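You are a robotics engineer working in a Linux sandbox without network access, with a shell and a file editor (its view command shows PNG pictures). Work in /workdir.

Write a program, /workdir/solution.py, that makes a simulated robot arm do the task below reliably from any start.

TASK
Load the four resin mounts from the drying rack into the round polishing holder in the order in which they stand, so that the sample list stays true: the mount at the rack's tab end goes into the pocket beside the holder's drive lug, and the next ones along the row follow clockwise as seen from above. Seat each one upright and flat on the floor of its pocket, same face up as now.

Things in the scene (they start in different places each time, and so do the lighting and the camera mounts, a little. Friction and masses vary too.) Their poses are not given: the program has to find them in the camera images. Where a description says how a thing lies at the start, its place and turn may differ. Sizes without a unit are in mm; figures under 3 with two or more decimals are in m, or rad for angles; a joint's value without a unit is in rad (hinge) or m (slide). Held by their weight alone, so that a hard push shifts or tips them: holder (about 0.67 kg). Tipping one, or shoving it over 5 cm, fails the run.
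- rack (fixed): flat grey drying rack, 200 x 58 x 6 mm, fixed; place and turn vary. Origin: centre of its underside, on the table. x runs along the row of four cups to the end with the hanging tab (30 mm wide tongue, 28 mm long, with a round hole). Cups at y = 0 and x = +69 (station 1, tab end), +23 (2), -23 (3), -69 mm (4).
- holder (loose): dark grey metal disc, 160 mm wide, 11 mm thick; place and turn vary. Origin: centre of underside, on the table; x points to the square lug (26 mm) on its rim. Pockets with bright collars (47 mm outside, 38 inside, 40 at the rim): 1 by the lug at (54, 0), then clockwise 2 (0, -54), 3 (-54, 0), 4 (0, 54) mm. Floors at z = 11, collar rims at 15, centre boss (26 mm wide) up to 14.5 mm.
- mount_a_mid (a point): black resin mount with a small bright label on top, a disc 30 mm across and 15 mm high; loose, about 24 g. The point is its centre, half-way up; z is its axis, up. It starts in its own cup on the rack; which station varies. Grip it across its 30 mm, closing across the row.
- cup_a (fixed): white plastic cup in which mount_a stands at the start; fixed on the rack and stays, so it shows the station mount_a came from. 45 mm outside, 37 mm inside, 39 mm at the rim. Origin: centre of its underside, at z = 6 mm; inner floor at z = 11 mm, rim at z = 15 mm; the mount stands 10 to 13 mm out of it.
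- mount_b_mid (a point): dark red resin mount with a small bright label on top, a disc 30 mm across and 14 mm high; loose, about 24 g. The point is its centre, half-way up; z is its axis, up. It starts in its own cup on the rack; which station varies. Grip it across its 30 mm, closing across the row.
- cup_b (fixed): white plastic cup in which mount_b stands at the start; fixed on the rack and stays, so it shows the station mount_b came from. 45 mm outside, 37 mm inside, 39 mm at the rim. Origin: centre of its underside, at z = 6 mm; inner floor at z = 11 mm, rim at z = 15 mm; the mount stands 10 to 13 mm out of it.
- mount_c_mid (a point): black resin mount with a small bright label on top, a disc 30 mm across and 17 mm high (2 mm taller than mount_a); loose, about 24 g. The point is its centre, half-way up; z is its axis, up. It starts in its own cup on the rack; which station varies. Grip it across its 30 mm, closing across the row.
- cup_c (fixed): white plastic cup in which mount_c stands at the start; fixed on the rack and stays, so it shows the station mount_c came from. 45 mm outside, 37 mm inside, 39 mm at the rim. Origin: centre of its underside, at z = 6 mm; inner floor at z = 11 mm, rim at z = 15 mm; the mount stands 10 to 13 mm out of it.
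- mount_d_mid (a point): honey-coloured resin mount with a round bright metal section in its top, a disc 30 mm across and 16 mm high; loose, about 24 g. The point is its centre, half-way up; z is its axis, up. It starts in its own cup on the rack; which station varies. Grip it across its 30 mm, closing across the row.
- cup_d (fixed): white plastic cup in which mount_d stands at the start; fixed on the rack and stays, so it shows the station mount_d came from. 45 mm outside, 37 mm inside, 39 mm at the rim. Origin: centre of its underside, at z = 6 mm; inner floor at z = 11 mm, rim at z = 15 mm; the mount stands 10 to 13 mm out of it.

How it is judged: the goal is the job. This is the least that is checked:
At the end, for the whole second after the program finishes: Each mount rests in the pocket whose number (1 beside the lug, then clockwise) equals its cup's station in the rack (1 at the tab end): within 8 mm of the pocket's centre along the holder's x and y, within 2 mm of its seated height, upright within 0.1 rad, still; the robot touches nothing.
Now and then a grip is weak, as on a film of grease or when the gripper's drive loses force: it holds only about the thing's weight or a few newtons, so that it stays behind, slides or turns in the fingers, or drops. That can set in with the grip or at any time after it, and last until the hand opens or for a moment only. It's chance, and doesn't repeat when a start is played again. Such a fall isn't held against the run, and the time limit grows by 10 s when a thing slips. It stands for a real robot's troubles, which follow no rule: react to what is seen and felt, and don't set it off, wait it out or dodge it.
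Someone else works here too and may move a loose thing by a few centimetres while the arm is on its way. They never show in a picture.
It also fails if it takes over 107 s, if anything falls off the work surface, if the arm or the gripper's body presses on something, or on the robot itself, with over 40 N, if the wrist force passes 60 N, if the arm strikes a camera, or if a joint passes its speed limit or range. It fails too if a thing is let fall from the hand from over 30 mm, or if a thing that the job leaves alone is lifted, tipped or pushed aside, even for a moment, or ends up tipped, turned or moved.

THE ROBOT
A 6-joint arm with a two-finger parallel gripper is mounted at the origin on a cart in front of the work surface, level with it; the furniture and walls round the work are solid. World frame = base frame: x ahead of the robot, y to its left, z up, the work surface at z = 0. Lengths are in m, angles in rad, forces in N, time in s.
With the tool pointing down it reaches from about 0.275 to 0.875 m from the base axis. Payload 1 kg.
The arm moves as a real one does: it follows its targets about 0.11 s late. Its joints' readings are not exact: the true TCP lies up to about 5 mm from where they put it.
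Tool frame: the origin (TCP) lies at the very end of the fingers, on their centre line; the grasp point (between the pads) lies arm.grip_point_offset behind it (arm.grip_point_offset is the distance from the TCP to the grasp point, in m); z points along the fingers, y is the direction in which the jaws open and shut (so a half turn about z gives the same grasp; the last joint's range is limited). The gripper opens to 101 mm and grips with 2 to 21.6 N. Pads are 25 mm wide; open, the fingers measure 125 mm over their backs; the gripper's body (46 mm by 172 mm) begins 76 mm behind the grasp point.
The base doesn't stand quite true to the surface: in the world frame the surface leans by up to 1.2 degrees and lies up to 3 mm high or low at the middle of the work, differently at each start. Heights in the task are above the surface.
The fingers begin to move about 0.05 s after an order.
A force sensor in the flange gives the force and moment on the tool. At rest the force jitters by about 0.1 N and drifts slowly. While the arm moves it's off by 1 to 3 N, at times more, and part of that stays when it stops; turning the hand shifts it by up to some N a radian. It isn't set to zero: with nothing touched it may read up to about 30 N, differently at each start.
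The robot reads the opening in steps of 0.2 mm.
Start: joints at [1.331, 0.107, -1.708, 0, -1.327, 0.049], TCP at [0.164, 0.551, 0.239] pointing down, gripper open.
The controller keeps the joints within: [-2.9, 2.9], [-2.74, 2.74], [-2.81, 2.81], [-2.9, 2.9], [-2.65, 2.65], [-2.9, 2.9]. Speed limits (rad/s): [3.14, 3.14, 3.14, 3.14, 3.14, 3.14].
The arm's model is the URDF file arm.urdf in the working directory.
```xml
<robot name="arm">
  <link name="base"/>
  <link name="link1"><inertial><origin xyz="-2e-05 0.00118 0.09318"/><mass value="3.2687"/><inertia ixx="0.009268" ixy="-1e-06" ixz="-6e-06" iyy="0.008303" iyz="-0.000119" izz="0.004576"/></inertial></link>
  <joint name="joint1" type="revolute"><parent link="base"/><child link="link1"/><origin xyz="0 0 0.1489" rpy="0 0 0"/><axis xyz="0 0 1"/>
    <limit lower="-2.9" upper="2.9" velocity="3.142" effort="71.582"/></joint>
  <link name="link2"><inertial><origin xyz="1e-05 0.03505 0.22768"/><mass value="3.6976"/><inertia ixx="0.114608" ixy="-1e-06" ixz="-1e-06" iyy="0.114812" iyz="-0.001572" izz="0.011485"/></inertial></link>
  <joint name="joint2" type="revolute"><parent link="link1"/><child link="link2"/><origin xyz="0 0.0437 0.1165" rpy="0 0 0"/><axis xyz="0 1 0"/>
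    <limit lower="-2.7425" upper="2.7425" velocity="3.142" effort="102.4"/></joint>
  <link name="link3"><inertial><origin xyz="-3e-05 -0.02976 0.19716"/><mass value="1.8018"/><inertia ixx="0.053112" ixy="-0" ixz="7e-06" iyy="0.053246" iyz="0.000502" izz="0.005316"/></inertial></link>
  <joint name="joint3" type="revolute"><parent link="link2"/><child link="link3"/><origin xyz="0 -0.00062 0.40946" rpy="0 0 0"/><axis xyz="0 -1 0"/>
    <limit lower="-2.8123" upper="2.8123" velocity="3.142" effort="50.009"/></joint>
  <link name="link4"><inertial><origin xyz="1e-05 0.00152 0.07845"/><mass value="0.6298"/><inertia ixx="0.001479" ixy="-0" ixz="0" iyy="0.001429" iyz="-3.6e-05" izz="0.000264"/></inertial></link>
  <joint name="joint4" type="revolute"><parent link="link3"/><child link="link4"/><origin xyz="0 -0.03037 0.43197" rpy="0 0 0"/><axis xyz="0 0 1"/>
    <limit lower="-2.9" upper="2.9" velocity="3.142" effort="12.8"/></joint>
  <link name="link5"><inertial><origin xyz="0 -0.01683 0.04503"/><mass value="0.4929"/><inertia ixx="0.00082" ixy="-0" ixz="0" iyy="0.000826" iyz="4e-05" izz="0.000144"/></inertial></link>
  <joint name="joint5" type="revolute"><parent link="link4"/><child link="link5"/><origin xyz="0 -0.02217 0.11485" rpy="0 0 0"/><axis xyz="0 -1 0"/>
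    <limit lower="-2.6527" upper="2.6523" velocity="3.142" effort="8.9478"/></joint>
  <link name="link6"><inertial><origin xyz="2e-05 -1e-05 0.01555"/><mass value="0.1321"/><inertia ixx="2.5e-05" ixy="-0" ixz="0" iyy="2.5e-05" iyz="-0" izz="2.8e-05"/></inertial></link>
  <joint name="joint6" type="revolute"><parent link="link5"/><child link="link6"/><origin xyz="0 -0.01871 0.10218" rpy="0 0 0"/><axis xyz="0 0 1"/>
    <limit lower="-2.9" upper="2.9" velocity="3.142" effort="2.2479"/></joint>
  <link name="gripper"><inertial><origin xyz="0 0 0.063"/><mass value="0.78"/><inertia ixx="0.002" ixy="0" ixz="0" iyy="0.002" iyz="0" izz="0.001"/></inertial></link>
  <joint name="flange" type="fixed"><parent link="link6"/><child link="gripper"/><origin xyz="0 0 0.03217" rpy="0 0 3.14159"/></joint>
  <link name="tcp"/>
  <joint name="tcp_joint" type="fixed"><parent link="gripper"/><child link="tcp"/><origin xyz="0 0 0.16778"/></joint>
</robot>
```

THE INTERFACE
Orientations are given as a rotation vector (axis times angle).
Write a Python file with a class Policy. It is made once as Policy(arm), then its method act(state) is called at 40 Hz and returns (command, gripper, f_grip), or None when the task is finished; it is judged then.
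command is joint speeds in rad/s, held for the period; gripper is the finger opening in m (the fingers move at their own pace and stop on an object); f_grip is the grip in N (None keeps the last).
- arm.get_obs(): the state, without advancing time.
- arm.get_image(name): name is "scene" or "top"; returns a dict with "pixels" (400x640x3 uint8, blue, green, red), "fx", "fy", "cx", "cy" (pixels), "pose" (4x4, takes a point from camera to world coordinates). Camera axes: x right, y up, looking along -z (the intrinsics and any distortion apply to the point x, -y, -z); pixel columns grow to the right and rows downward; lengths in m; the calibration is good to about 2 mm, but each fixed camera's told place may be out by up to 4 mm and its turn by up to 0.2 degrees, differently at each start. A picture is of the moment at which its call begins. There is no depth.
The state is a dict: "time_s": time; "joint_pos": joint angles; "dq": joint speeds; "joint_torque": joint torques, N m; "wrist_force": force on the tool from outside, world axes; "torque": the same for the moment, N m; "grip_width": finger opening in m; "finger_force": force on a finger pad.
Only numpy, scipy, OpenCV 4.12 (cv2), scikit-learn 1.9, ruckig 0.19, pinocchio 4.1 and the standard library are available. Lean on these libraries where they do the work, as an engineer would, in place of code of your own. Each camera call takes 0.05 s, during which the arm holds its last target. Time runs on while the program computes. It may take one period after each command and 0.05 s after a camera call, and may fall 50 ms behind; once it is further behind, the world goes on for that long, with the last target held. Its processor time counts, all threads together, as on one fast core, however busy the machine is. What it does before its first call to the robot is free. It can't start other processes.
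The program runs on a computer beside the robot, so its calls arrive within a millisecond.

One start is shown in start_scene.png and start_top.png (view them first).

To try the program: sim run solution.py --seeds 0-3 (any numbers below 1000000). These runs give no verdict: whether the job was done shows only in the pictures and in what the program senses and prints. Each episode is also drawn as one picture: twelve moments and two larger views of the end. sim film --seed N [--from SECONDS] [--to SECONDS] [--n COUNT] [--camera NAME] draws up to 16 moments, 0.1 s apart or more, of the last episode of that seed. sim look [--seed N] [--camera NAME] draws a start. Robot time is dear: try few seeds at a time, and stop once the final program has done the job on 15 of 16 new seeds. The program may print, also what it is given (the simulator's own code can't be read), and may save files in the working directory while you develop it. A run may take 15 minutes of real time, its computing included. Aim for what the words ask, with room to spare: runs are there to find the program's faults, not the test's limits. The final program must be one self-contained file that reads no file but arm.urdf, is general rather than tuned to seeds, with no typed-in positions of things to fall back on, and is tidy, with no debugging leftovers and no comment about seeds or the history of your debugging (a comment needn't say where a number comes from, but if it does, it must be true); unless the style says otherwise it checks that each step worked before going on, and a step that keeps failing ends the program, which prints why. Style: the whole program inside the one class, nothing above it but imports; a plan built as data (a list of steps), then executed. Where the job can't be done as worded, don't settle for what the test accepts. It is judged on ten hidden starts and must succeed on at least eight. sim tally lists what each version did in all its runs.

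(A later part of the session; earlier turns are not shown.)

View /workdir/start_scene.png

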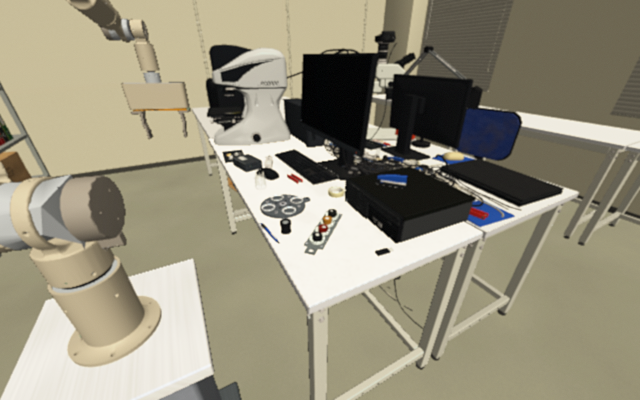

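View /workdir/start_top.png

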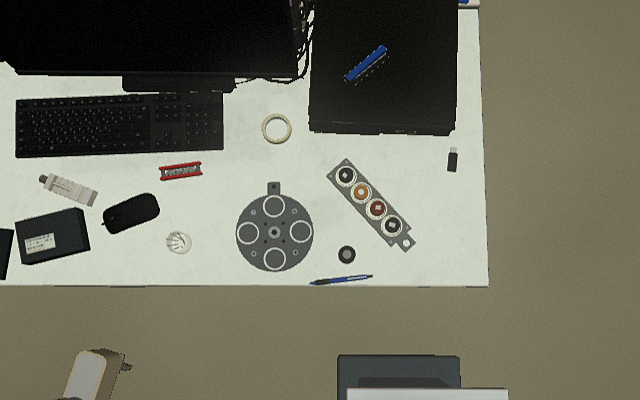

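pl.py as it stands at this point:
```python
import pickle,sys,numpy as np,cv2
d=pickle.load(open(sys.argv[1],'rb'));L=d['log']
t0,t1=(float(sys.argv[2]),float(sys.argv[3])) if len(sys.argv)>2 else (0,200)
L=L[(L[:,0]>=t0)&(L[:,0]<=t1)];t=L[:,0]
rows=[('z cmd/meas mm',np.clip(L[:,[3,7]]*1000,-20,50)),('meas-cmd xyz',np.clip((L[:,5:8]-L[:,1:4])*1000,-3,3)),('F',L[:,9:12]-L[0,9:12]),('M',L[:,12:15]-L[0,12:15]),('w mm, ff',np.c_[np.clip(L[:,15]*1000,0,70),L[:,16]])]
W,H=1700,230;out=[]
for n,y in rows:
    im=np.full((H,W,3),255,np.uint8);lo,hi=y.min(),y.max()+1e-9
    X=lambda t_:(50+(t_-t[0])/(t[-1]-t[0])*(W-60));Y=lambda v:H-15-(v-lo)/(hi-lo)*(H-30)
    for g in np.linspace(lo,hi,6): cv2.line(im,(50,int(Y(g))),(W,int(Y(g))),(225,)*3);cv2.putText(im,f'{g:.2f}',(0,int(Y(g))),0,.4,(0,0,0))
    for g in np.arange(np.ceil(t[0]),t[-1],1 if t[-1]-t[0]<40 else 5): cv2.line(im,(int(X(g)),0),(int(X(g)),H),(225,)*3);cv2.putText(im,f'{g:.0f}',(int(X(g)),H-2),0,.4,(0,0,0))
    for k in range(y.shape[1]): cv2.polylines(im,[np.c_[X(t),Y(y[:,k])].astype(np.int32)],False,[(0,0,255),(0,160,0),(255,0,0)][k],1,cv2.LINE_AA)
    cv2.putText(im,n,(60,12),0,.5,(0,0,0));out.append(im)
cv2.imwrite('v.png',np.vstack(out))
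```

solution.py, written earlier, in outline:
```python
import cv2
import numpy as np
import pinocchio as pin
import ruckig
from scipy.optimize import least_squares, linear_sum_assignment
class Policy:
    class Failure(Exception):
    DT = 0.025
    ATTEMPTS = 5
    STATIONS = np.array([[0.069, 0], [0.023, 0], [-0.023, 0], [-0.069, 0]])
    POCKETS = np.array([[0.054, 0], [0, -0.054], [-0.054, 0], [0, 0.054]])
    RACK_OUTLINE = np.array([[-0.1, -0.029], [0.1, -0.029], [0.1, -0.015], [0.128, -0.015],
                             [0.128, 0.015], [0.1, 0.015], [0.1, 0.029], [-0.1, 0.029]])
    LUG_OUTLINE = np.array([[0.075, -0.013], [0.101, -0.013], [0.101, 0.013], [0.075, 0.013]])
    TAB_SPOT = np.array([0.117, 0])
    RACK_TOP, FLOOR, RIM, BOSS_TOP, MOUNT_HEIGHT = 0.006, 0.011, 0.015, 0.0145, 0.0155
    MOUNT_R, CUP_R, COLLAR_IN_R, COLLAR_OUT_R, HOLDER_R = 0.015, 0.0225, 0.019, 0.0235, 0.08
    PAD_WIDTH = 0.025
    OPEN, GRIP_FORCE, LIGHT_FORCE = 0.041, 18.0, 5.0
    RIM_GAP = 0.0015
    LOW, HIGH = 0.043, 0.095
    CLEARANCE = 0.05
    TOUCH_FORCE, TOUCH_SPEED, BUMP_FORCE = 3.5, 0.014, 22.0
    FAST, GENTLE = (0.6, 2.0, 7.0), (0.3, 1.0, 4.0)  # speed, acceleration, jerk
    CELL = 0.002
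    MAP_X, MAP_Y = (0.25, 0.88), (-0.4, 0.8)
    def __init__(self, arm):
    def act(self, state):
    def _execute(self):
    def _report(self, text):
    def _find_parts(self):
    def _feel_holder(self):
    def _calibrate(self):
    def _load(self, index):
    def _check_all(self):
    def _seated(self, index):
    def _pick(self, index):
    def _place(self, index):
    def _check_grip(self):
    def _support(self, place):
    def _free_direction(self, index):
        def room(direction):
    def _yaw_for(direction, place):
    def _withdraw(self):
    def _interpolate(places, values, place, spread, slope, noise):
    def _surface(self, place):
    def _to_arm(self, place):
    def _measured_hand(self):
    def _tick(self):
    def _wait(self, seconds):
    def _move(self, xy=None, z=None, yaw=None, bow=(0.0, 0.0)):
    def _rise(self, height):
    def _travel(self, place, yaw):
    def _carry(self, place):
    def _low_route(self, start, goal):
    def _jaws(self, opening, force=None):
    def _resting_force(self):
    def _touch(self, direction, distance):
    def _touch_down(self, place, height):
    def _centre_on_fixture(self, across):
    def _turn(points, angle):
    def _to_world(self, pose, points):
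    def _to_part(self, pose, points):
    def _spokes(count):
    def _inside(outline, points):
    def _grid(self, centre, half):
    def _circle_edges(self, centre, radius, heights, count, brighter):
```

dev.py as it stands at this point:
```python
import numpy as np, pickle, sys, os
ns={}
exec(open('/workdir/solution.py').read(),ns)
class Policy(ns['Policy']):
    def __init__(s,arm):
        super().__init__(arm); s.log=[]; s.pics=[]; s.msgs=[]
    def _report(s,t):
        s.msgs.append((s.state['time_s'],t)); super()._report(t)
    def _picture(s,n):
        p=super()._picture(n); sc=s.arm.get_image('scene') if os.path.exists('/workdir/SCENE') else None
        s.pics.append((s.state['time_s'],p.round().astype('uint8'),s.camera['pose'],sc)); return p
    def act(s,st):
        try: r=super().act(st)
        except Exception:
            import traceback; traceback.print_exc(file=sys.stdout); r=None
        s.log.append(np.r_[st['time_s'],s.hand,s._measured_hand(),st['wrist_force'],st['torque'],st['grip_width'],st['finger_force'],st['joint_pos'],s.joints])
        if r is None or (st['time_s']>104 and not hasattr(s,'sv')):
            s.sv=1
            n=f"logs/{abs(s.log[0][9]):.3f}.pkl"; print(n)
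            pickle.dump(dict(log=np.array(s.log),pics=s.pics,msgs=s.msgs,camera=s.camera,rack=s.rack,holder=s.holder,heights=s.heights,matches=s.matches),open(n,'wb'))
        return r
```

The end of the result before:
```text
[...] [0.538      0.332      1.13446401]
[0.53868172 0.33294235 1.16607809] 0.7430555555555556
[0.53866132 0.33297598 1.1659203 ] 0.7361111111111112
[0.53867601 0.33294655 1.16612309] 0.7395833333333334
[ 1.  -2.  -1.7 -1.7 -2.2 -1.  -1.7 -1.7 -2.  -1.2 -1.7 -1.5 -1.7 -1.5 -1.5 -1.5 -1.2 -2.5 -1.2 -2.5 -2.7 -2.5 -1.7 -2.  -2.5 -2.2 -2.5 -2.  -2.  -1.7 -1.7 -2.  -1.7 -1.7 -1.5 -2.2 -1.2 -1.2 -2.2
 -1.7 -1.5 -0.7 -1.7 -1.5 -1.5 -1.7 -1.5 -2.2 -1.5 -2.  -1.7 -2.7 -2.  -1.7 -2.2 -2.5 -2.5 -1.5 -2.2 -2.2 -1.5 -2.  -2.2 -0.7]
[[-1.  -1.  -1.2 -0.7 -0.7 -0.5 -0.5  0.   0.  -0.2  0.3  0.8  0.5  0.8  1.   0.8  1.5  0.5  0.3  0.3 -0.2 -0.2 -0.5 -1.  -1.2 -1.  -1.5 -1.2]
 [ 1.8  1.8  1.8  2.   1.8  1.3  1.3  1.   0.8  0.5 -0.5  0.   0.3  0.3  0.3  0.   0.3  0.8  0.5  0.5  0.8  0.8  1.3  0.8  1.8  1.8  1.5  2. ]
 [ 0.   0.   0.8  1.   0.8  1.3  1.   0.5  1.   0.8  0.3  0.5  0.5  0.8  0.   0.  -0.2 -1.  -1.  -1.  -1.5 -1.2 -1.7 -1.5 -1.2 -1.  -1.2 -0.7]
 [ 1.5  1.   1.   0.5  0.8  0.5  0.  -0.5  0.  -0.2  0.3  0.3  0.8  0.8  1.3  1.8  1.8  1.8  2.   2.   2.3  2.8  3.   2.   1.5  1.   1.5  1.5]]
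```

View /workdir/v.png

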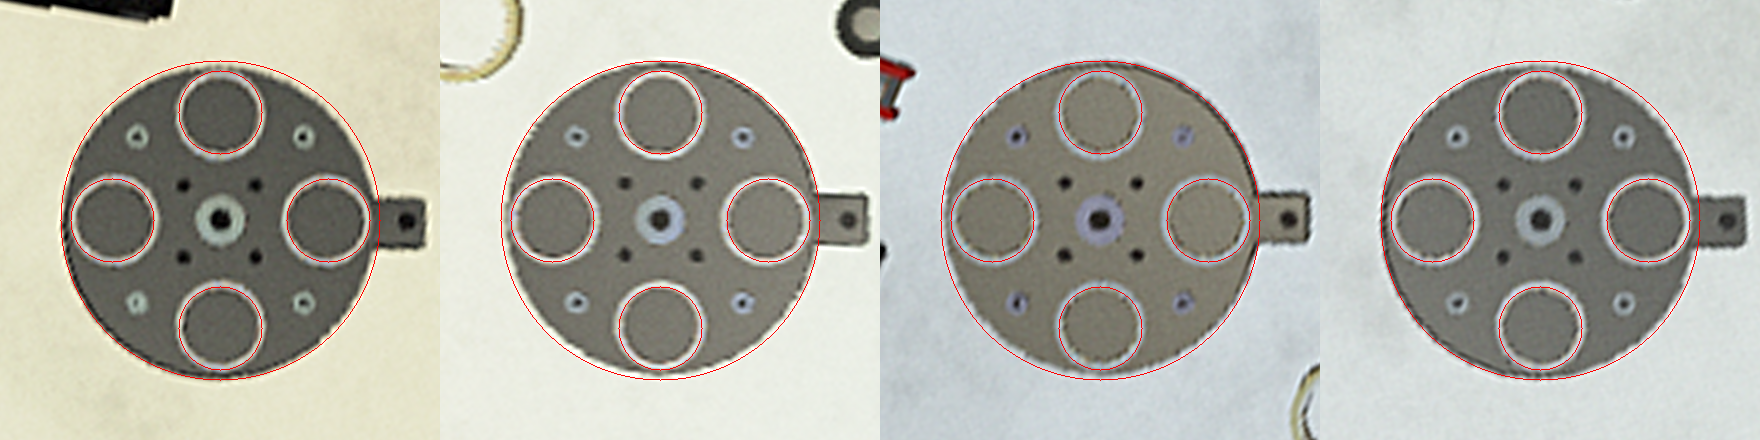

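```bash
cd /workdir; rm SCENE; python3 - <<'E'
s=open('dev.py').read()
s=s.replace("    def act(s,st):","""    def _side_view(s):
        v=super()._side_view(); s.sides.append((s.state['time_s'],v[1])); return v
    def act(s,st):""").replace("s.msgs=[]","s.msgs=[]; s.sides=[]").replace("pics=s.pics,","pics=s.pics,sides=s.sides,")
open('dev.py','w').write(s)
E
sim run dev.py --seeds 0-1
```

```text
seed 0: ran (59.83 s, 0.86 s of it while the program computed)
  peaks (forces smoothed over 0.04 s; joint_speed as a share of its limit): {'wrist_N': 5.53, 'joint_speed': 0.49}
  printed:
       0.1 s  find the parts: done
       2.5 s  confirm [0. 0.] 0.8 18.8
       4.6 s  confirm [0. 0.] 3.6 19.2
       4.6 s  feel the holder's height: done
      11.7 s  cup 0.0433
      12.4 s  camera-to-arm offset [-2.9 -4. ] mm
      12.4 s  calibrate on the rack: done
      15.8 s  confirm [0. 0.] 1.9 18.9
      17.4 s  confirm [0. 0.] 4.0 19.0
      17.4 s  contact -0.6
      19.6 s  load mount 1: only 3 mounts are seen lying flat
      20.1 s  load mount 1: done
      25.3 s  confirm [0. 0.] 1.4 19.3
      26.8 s  confirm [0. 0.] 4.2 19.8
      26.8 s  contact -1.2
      29.2 s  seen 3.1 mm off centre
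      29.2 s  load mount 2: done
      34.9 s  confirm [0. 0.] 3.3 20.4
      36.6 s  confirm [0. 0.] 5.4 20.3
      36.6 s  contact -2.1
      39.0 s  load mount 3: only 3 mounts are seen lying flat
      39.4 s  load mount 3: only 3 mounts are seen lying flat
      39.7 s  load mount 3: done
      45.5 s  confirm [0. 0.] 4.8 19.9
      46.8 s  confirm [0. 0.] 6.6 20.3
      46.8 s  contact 3.3
      48.0 s  confirm [0. 0.] 6.2 20.0
      48.0 s  contact 6.3
      49.0 s  confirm [0. 0.] 6.2 20.0
      49.0 s  contact 6.7
      50.2 s  confirm [0. 0.] 8.9 20.2
      50.2 s  contact 3.3
      51.6 s  confirm [0. 0.] 9.4 20.3
      51.6 s  contact 3.3
      53.0 s  confirm [0. 0.] 9.2 20.3
      53.0 s  contact 3.3
      54.3 s  confirm [0. 0.] 9.0 20.3
      54.3 s  contact 3.2
      55.7 s  confirm [0. 0.] 9.1 20.2
      55.7 s  contact 3.3
      58.0 s  seen 3.4 mm off centre
      58.0 s  load mount 4: done
      58.4 s  check the holder: done
    logs/3.638.pkl
seed 1: ran (49.57 s, 0.64 s of it while the program computed)
  peaks (forces smoothed over 0.04 s; joint_speed as a share of its limit): {'wrist_N': 18.19, 'joint_speed': 0.31}
  printed:
       0.1 s  find the parts: done
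       2.2 s  confirm [0. 0.] 0.6 18.1
       4.8 s  confirm [0. 0.] 2.7 18.3
       4.8 s  feel the holder's height: done
      13.6 s  cup 0.0004
      14.3 s  calibrate on the rack: the jaws did not close on the first cup
      22.5 s  cup 0.0004
      23.2 s  calibrate on the rack: the jaws did not close on the first cup
      31.6 s  cup 0.0004
      32.3 s  calibrate on the rack: the jaws did not close on the first cup
      40.5 s  cup 0.0291
      41.0 s  calibrate on the rack: the jaws did not close on the first cup
      47.5 s  calibrate on the rack: did not feel the first cup
      48.3 s  stopping: could not calibrate on the rack in 5 attempts
    logs/0.782.pkl
seed 0 drawn, picture: /workdir/pics/film_5_0.png
seed 1 drawn, picture: /workdir/pics/film_5_1.png
2 run
```

```bash
cd /workdir; python3 pl.py logs/0.782.pkl 4 24; cp v.png v1.png; python3 pl.py logs/3.638.pkl 4 21; cp v.png v3.png;  python3 pl.py logs/3.638.pkl 29 50
cat > hv.py <<'E'
import pickle,sys,cv2,numpy as np
from solution import Policy
d=pickle.load(open(sys.argv[1],'rb'));P=Policy(None);P.camera=d['camera'];out=[]
for t,p,_,_ in d['pics']:
    G=np.dstack(np.meshgrid(np.arange(-160,160),-np.arange(-160,160)))*.0007
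    a=P._sample(p,P._to_world(d['holder'],G),.015)
    G=np.dstack(np.meshgrid(np.arange(-160,160),-np.arange(-60,60)))*.0008
    a=np.vstack([a,P._sample(p,P._to_world(d['rack'],G),.015)]);cv2.putText(a,f'{t:.1f}',(5,15),0,.5,(0,0,255));out.append(a)
while len(out)%5: out.append(out[0]*0)
cv2.imwrite('v2.png',np.vstack([np.hstack(out[i:i+5]) for i in range(0,len(out),5)]))
E
python3 hv.py logs/3.638.pkl
```

View /workdir/v1.png

View /workdir/v3.png

View /workdir/v.png

View /workdir/v2.png

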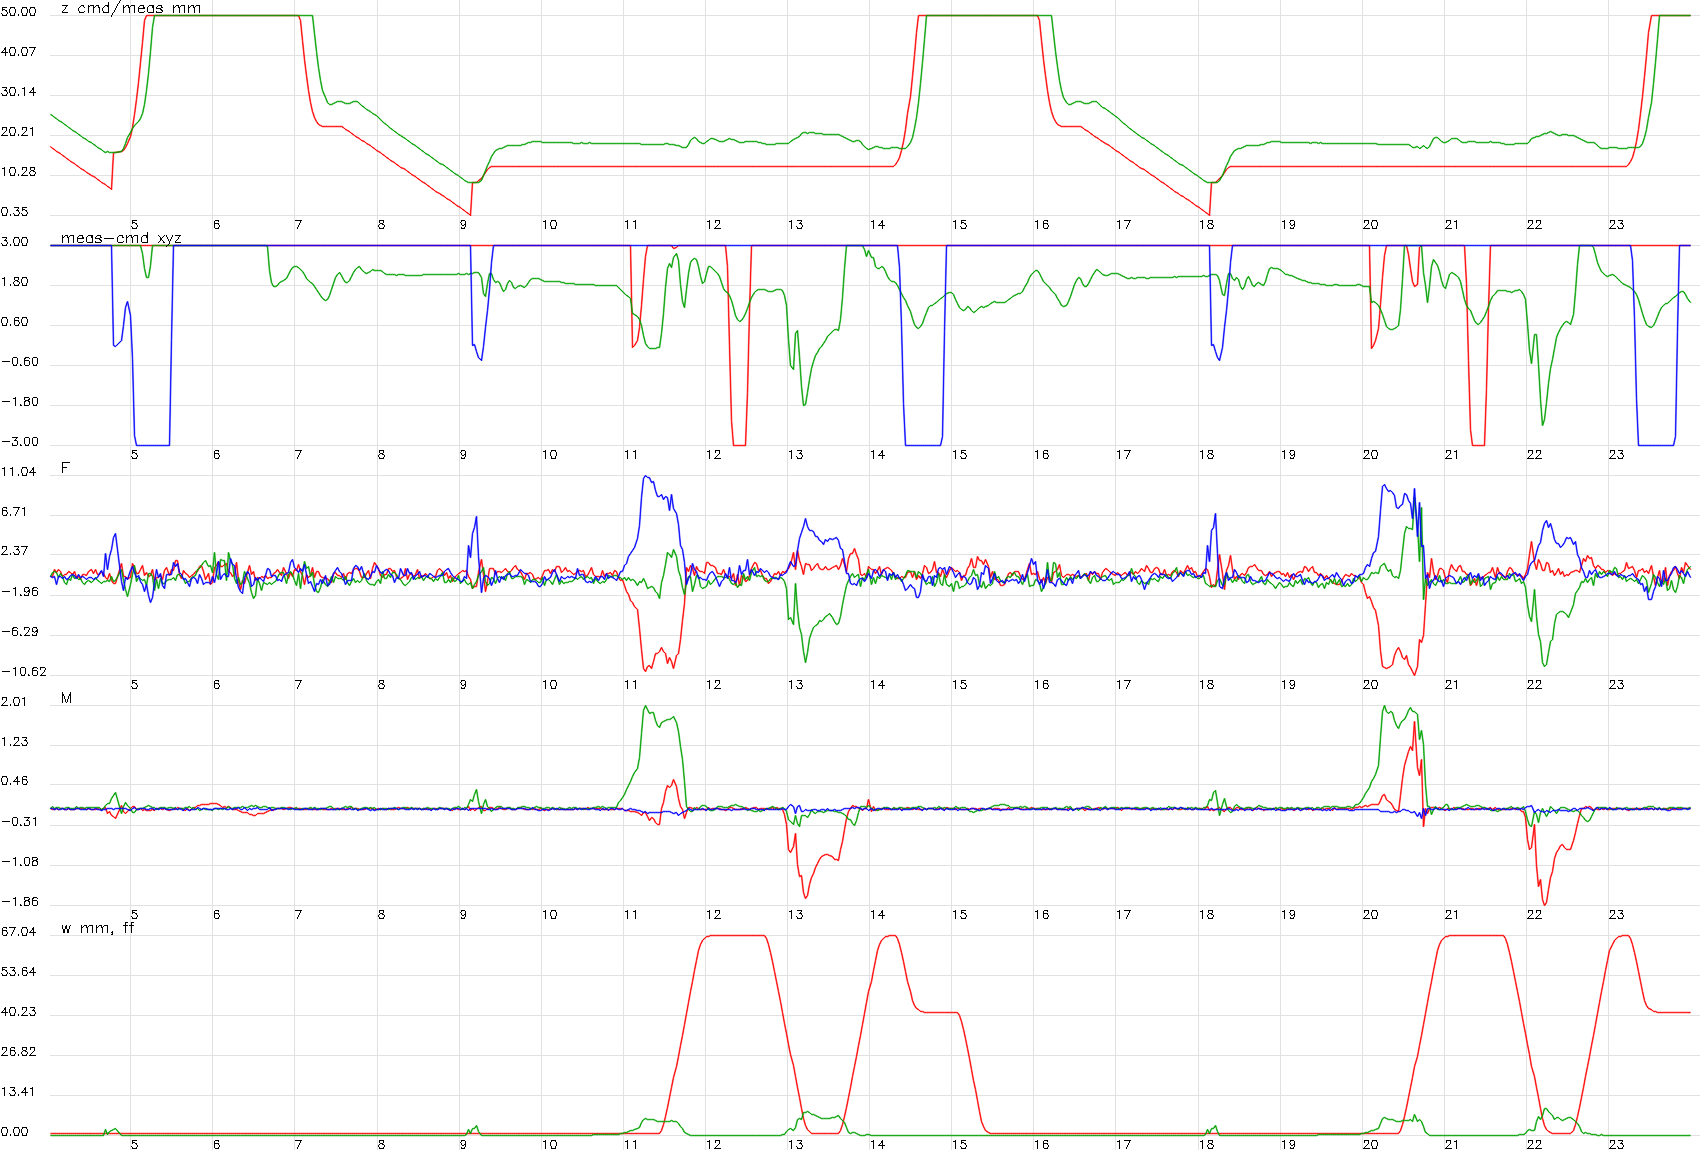

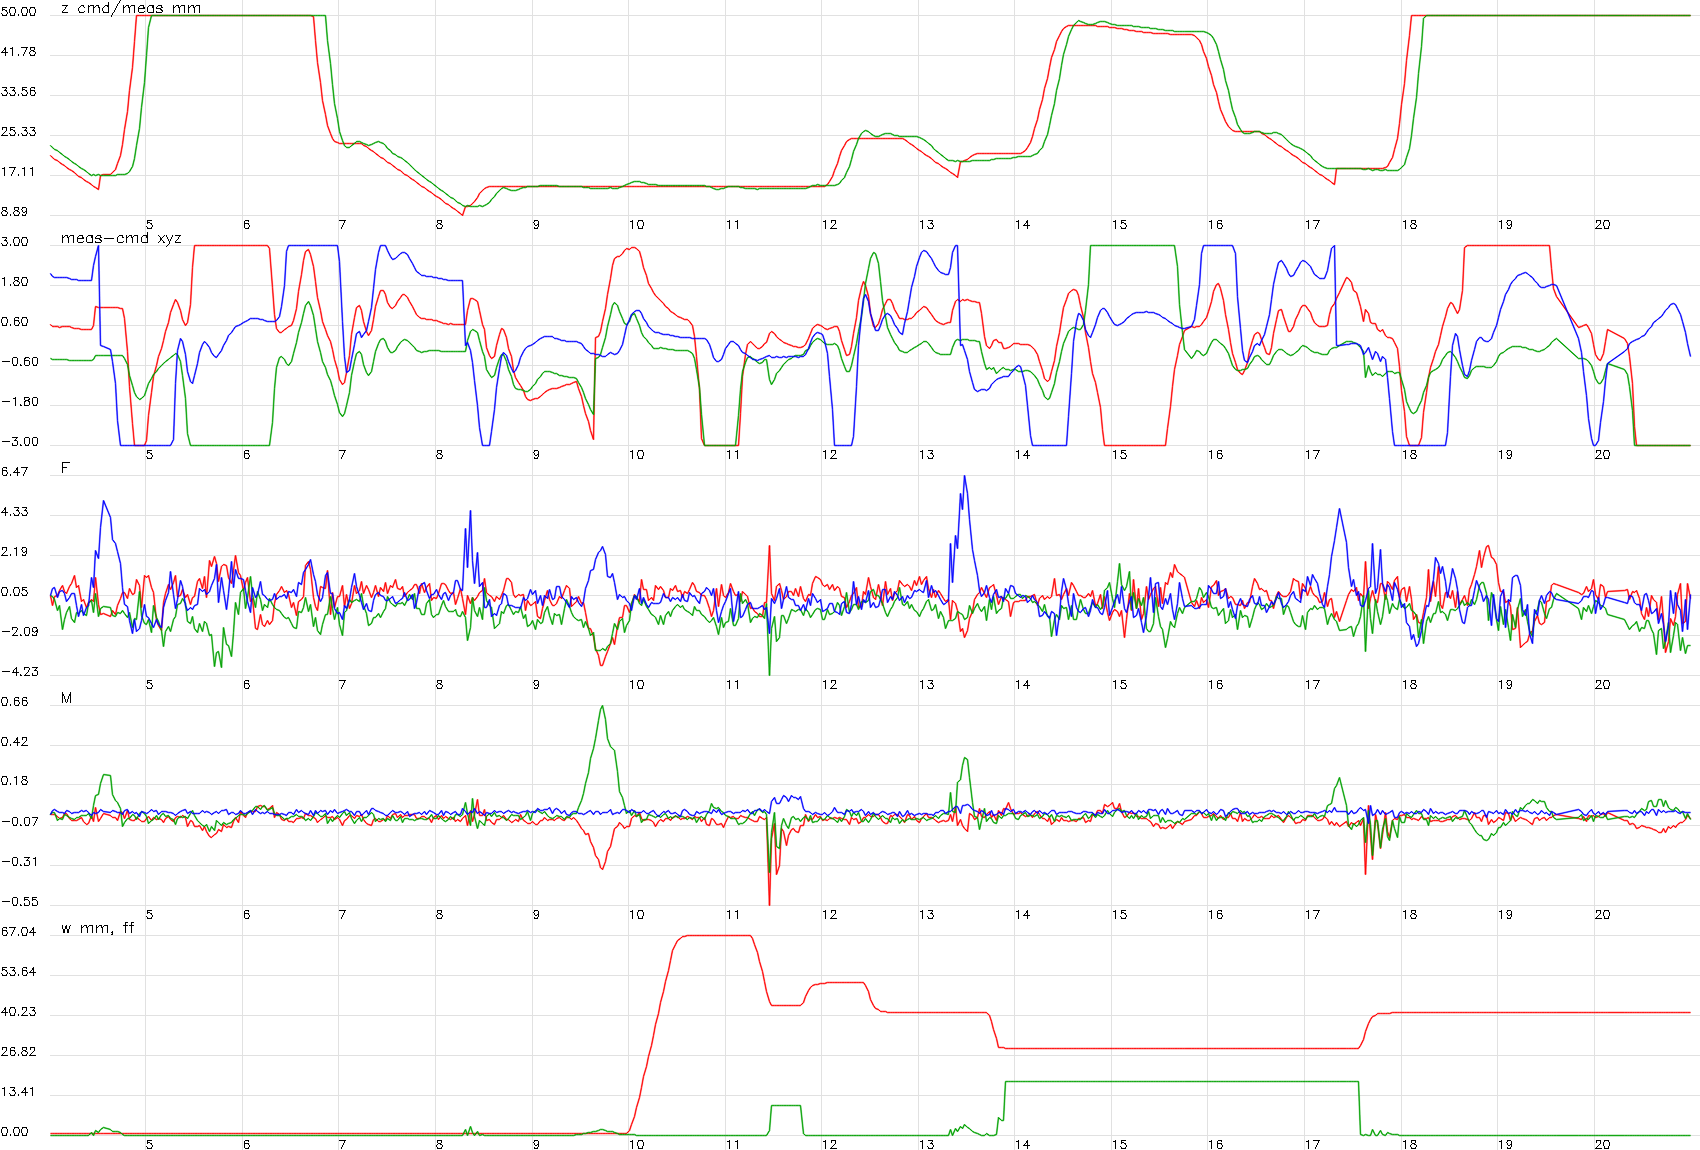

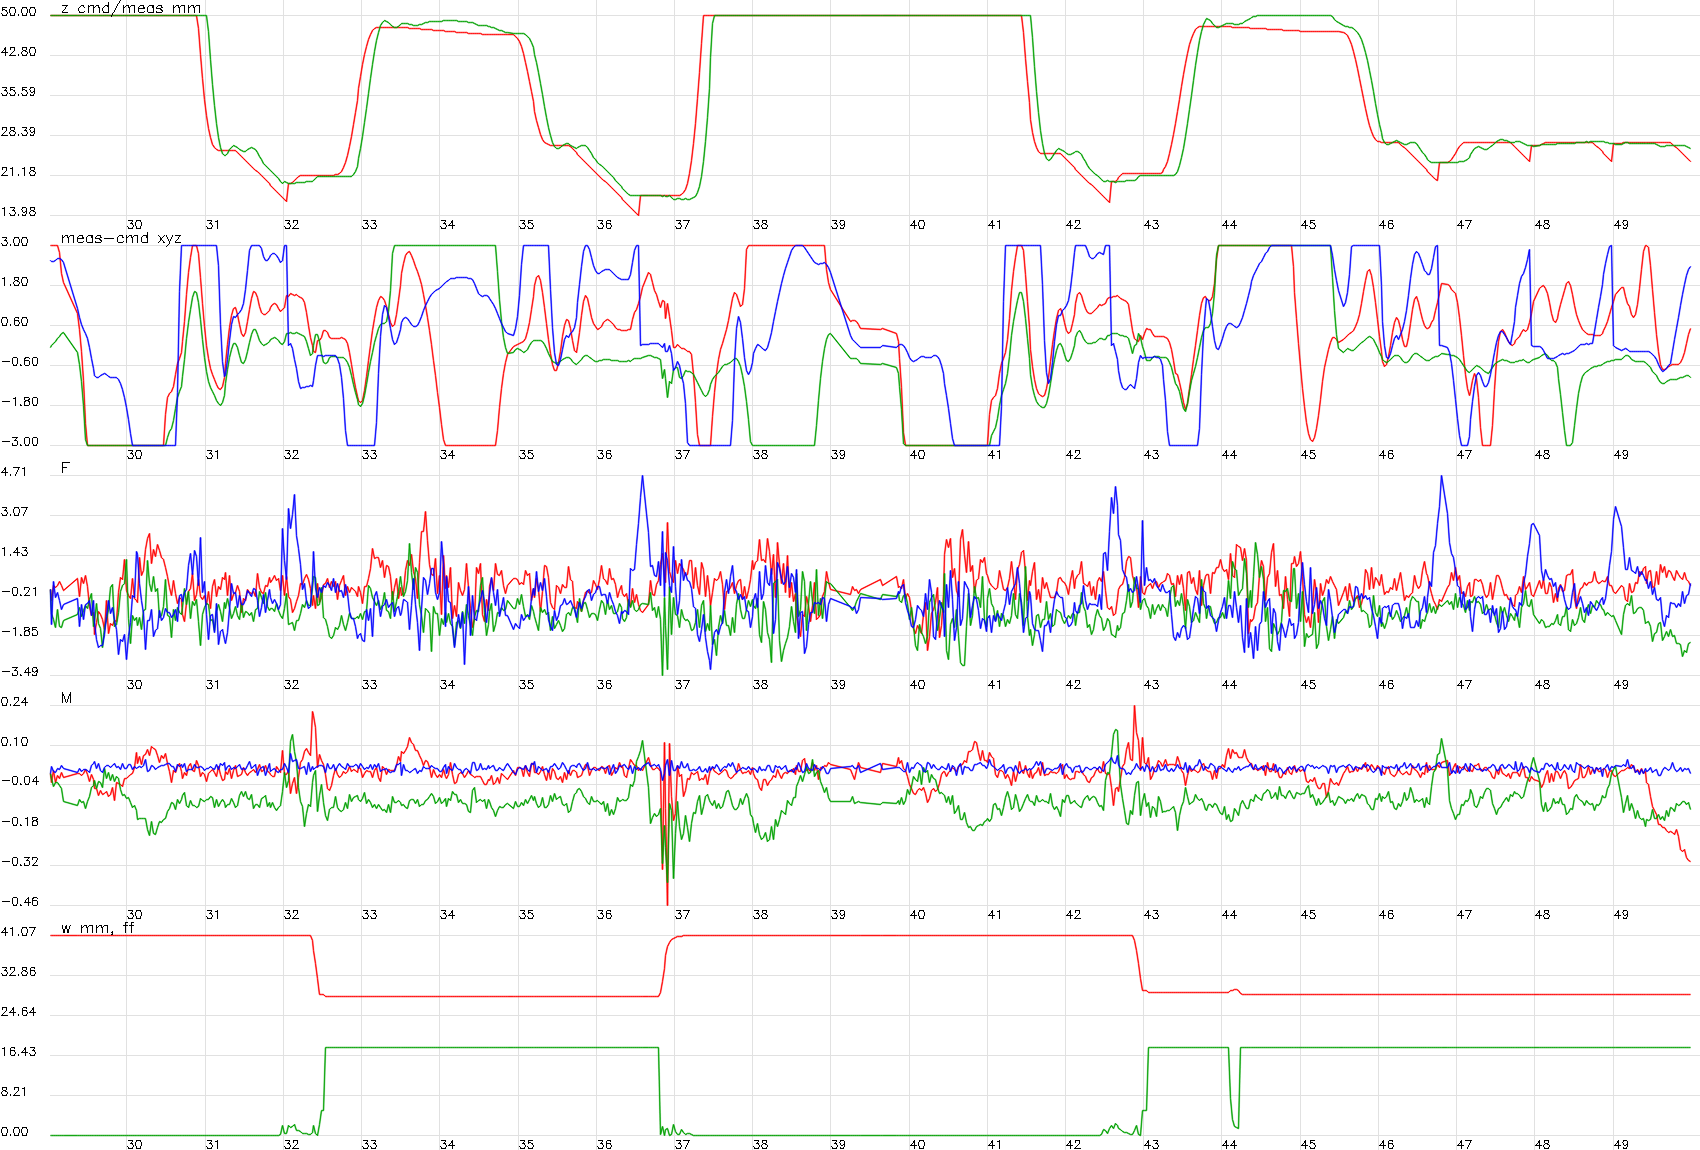

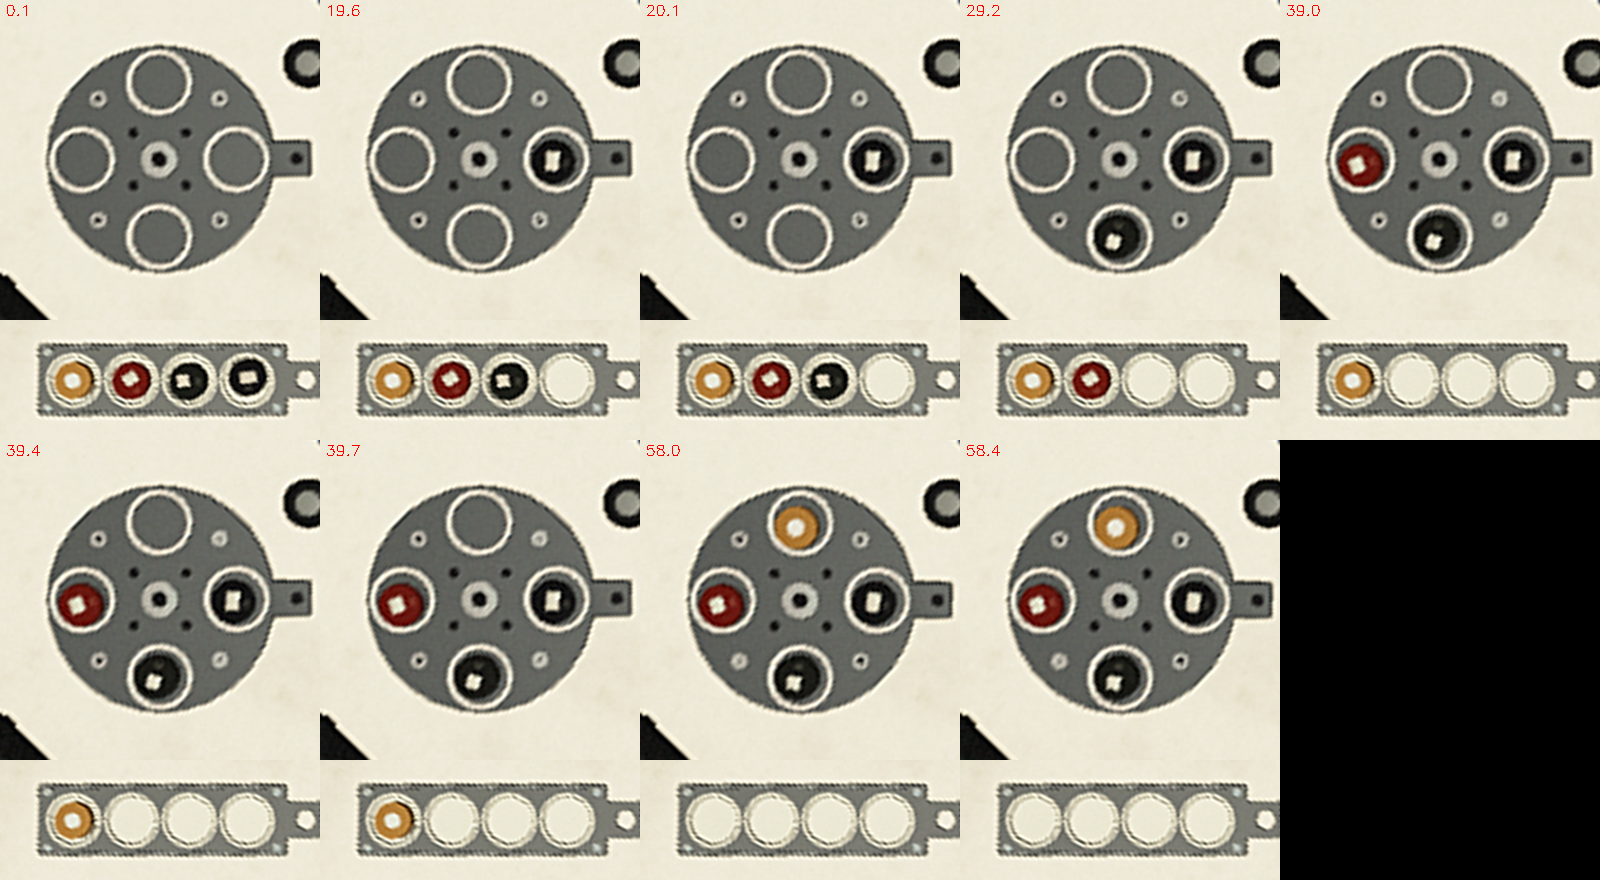

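```bash
cd /workdir; python3 -c "
import pickle,numpy as np
np.set_printoptions(linewidth=200,suppress=True,precision=2)
for f in ('0.782','3.638'):
  d=pickle.load(open(f'logs/{f}.pkl','rb'));L=d['log']
  print(f)
  for i in [0,1,2,3,4,5,6,8,12]+[np.searchsorted(L[:,0],t) for t in (2.2,3.5,4,7.7,8.2,9,12.7,19.6,29.2,39.6)]: print(L[i,0].round(2),(L[i,17:23]-L[i,23:29])*1000,(L[i,5:8]-L[i,1:4])*1000)
print(d['heights']);print([(a,(b-a)*1000) for a,b in d['matches']])
i=np.searchsorted(L[:,0],36.3);print(np.c_[L[:,0],(L[:,5:8]-L[:,1:4])*1000,L[:,7]*1000,L[:,9:12],L[:,15]*1000,L[:,16]][i:i+45])
i=np.searchsorted(L[:,0],44);print(np.c_[L[:,0],L[:,15]*1000,L[:,16]][i:i+12])
"
```

```text
0.782
0.0 [ -1.39  10.38  11.33   2.69 -15.17  -2.04] [0. 0. 0.]
0.02 [ -1.34  10.46  11.16   2.78 -15.27  -2.06] [-0.08 -0.09 -0.14]
0.05 [ -1.23  10.54  10.89   2.92 -15.28  -2.09] [-0.21 -0.19 -0.33]
0.97 [ 0.13  0.24 14.34 -2.62 -0.06 -0.2 ] [2.16 5.95 7.59]
0.99 [ 0.68  0.36 14.69 -2.63 -0.27 -0.67] [1.88 6.12 7.71]
1.02 [ 1.7   0.59 15.37 -2.64 -0.68 -1.56] [1.37 6.45 7.94]
1.04 [ 3.39  0.93 16.41 -2.65 -1.38 -2.97] [0.51 6.95 8.3 ]
1.09 [ 9.42  2.07 20.04 -2.58 -3.77 -7.67] [-2.58  8.77  9.57]
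1.19 [ 32.17   5.9   34.3   -1.93 -11.11 -25.17] [-13.93  16.68  14.91]
2.22 [ 1.08 -0.26 10.52 -4.21 -1.32 -5.07] [4.7  3.15 5.4 ]
3.52 [-0.04 -2.74 15.45 -2.55 -2.95  0.03] [7.7  5.29 8.71]
4.02 [-0.1  -2.24 14.94 -2.59 -2.85  0.03] [7.49 5.07 8.12]
7.72 [ 0.08 -3.53 15.59 -2.87 -3.21 -0.05] [9.88 2.19 8.21]
8.22 [ 0.08 -3.39 15.12 -2.72 -3.99 -0.06] [9.44 2.1  7.85]
9.02 [ 0.08 -3.38 14.82 -2.71 -3.98 -0.07] [9.44 2.12 7.58]
12.72 [-0.23  0.83 14.39 -2.84  0.66  0.18] [9.35 1.66 5.74]
19.62 [ 0.71 -3.61  9.93 -2.61  0.3   0.8 ] [7.42 1.79 5.82]
29.22 [ -0.26   0.66  14.37   4.23 -18.77  -2.17] [3.14 1.77 5.54]
39.62 [  5.44 -31.68 -23.18  -2.83   5.3    5.77] [-5.76  0.48  5.55]
3.638
0.0 [-1.31  0.49  0.72  2.56 -0.79 -1.92] [0. 0. 0.]
0.02 [-1.24  0.48  0.75  2.61 -0.79 -1.91] [-0.05  0.03  0.02]
0.05 [-1.13  0.49  0.82  2.7  -0.81 -1.92] [-0.13  0.07  0.04]
0.96 [ 0.31  0.05  1.03 -2.5   0.24  0.02] [0.67 0.41 0.62]
0.98 [ 0.78  0.48  1.59 -2.51  0.07  0.04] [0.46 0.66 0.67]
1.01 [ 1.71  1.25  2.66 -2.51 -0.26  0.05] [0.03 1.14 0.8 ]
1.03 [ 3.21  2.48  4.4  -2.51 -0.81  0.12] [-0.66  1.93  1.01]
1.08 [ 8.65  6.64 10.38 -2.49 -2.55  0.33] [-3.18  4.74  1.81]
1.18 [29.57 21.39 32.58 -1.8  -9.06  1.81] [-12.71  15.49   5.21]
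2.21 [ 83.81 -61.34 -40.82  -4.45 -19.39  21.91] [-30.08  34.66  12.75]
3.51 [ 0.78 -1.68  0.34 -2.43 -2.55  0.02] [-0.03 -0.17  1.14]
4.01 [ 0.09 -2.98  0.99 -2.55 -3.06  0.01] [ 0.62 -0.41  2.13]
7.71 [-0.32 -3.68  1.78 -2.74 -3.1   0.05] [1.43 0.14 2.7 ]
8.21 [ 0.09 -3.1   0.7  -2.58 -3.18  0.07] [ 0.62 -0.2   1.94]
9.01 [ 1.27 -4.55 -5.59 -2.45  1.14  0.84] [-1.63 -1.25  0.03]
12.71 [ 0.14  0.09  1.95 -2.74 -0.04  0.58] [1.36 0.33 0.89]
19.61 [-0.35 -5.9  -0.15 -2.07  1.27 -2.17] [1.46 0.2  1.77]
29.37 [-0.22 -3.76 -0.26 -2.38  0.4  -0.12] [ 0.94 -0.22  1.09]
39.63 [-0.12  0.36 -0.11 -2.53  0.37  0.02] [ 0.45 -0.58 -0.07]
[(array([0.53, 0.11]), np.float64(0.0025957384414500694)), (array([0.41, 0.3 ]), np.float64(0.004681245144763124)), (array([0.49, 0.15]), np.float64(0.004945350308136157)), (array([0.57, 0.15]), np.float64(0.004241241735359044)), (array([0.57, 0.08]), np.float64(0.00467978976105142)), (array([0.49, 0.08]), np.float64(0.0049382877943314335))]
[(array([0.45, 0.32]), array([-3.11, -4.23])), (array([0.57, 0.15]), array([-2.37, -0.76]))]
[[ 36.32   0.43  -0.49   1.96  19.09   9.92   2.56 -10.92  28.42  17.99]
 [ 36.34   0.43  -0.5    1.96  18.73   9.56   2.12 -11.01  28.42  17.98]
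 [ 36.37   0.43  -0.5    1.95  18.38   9.45   1.96 -10.87  28.42  17.99]
 [ 36.39   0.44  -0.49   1.96  18.03   9.58   2.15 -10.95  28.42  17.98]
 [ 36.42   0.46  -0.47   1.97  17.7    9.14   2.89 -11.06  28.42  17.99]
 [ 36.44   0.47  -0.48   2.11  17.48   9.04   2.57  -9.18  28.42  17.99]
 [ 36.47   0.78  -0.43   2.47  17.5    9.76   2.83  -9.26  28.42  17.99]
 [ 36.49   0.99  -0.42   2.82  17.5    9.23   2.45  -9.22  28.42  17.99]
 [ 36.52   1.07  -0.41   3.14  17.47   9.54   2.39  -8.2   28.42  18.  ]
 [ 36.54   1.24  -0.41   3.49  17.47   9.13   2.46  -7.33  28.42  18.  ]
 [ 36.57   1.45  -0.39   0.    17.46   8.89   2.68  -6.27  28.42  18.  ]
 [ 36.59   1.72  -0.37   0.    17.46   8.8    2.72  -5.33  28.42  18.01]
 [ 36.67   2.16  -0.31   0.01  17.47   9.14   2.66  -7.68  28.42  18.  ]
 [ 36.69   2.12  -0.32   0.03  17.49  10.1    3.18  -9.09  28.42  17.99]
 [ 36.72   1.86  -0.34   0.04  17.5    9.52   2.44  -9.04  28.42  17.99]
 [ 36.74   1.64  -0.36   0.04  17.5    9.52   2.55  -9.46  28.42  17.99]
 [ 36.77   1.53  -0.37   0.04  17.5    9.95   2.16  -9.48  28.42  17.99]
 [ 36.79   1.32  -0.41   0.04  17.49  10.1    2.59  -8.89  28.42  17.99]
 [ 36.82   1.14  -0.43  -0.01  17.44  10.77   2.08  -9.87  29.3    0.  ]
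 [ 36.84   1.34  -0.99  -0.07  17.39  11.22  -0.22  -7.64  31.52   1.76]
 [ 36.87   1.31  -0.73   0.06  17.51  10.26   2.96 -10.32  34.19   0.  ]
 [ 36.89   0.79  -1.01  -0.19  17.26  10.02   1.83  -8.5   36.85   1.13]
 [ 36.92   1.24  -1.57  -0.21  17.25  12.47  -0.    -8.86  38.63   1.27]
 [ 36.94   0.86  -1.1   -0.01  17.45  10.49   3.4   -9.87  39.52   0.  ]
 [ 36.97   0.42  -1.15  -0.24  17.21  10.19   1.44 -10.14  40.18   0.  ]
 [ 36.99  -0.09  -0.73  -0.77  16.69  10.05   2.97  -8.28  40.4    2.11]
 [ 37.02  -0.07  -0.68  -0.68  16.77  10.92   2.26  -9.92  40.63   0.69]
 [ 37.04   0.01  -0.67  -0.48  16.97  10.41   2.21 -11.05  40.85   0.  ]
 [ 37.07  -0.04  -0.99  -0.6   16.87  10.81   1.73 -10.5   40.85   0.12]
 [ 37.09  -0.1   -0.99  -0.91  16.69  10.7    2.47  -8.81  40.85   1.1 ]
 [ 37.12  -0.11  -0.92  -1.16  16.79  10.55   2.16  -9.67  41.07   0.42]
 [ 37.14  -0.13  -0.77  -1.75  16.87  10.3    2.    -9.32  41.07   0.18]
 [ 37.17  -0.2   -0.8   -2.92  16.82  10.35   2.07  -9.66  41.07   0.34]
 [ 37.19  -0.2   -0.8   -4.57  16.82  10.94   1.95  -9.72  41.07   0.38]
 [ 37.22  -0.29  -0.81  -6.77  16.94  10.94   1.61  -9.98  41.07   0.06]
 [ 37.24  -0.87  -0.88  -9.67  17.1    9.77   1.66 -10.73  41.07   0.  ]
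 [ 37.27  -1.72  -1.01 -13.15  17.38  10.66   1.93 -10.81  41.07   0.  ]
 [ 37.29  -2.69  -1.13 -16.92  17.96   9.92   2.47 -11.87  41.07   0.  ]
 [ 37.32  -3.39  -1.25 -20.62  19.09   9.53   1.75 -12.15  41.07   0.  ]
 [ 37.34  -3.82  -1.36 -24.    20.91  10.86   2.63 -11.68  41.07   0.  ]
 [ 37.37  -4.25  -1.48 -26.78  23.6   10.55   2.84 -11.05  41.07   0.  ]
 [ 37.39  -4.55  -1.54 -28.83  27.16   9.45   1.57 -11.98  41.07   0.  ]
 [ 37.42  -4.42  -1.49 -30.08  31.57  10.31   1.91 -12.57  41.07   0.  ]
 [ 37.44  -3.85  -1.34 -30.55  36.69   9.6    1.62 -12.94  41.07   0.  ]
 [ 37.47  -3.03  -1.18 -30.28  42.37   9.07   2.63 -13.31  41.07   0.  ]]
[[44.01 29.3  18.  ]
 [44.03 29.3  18.  ]
 [44.06 29.3  18.  ]
 [44.08 29.3  18.  ]
 [44.11 29.75  7.52]
 [44.13 29.75  3.15]
 [44.16 29.97  1.78]
 [44.18 29.97  1.47]
 [44.21 29.75  1.37]
 [44.23 29.08 18.01]
 [44.26 28.86 18.  ]
 [44.28 28.86 18.  ]]
```

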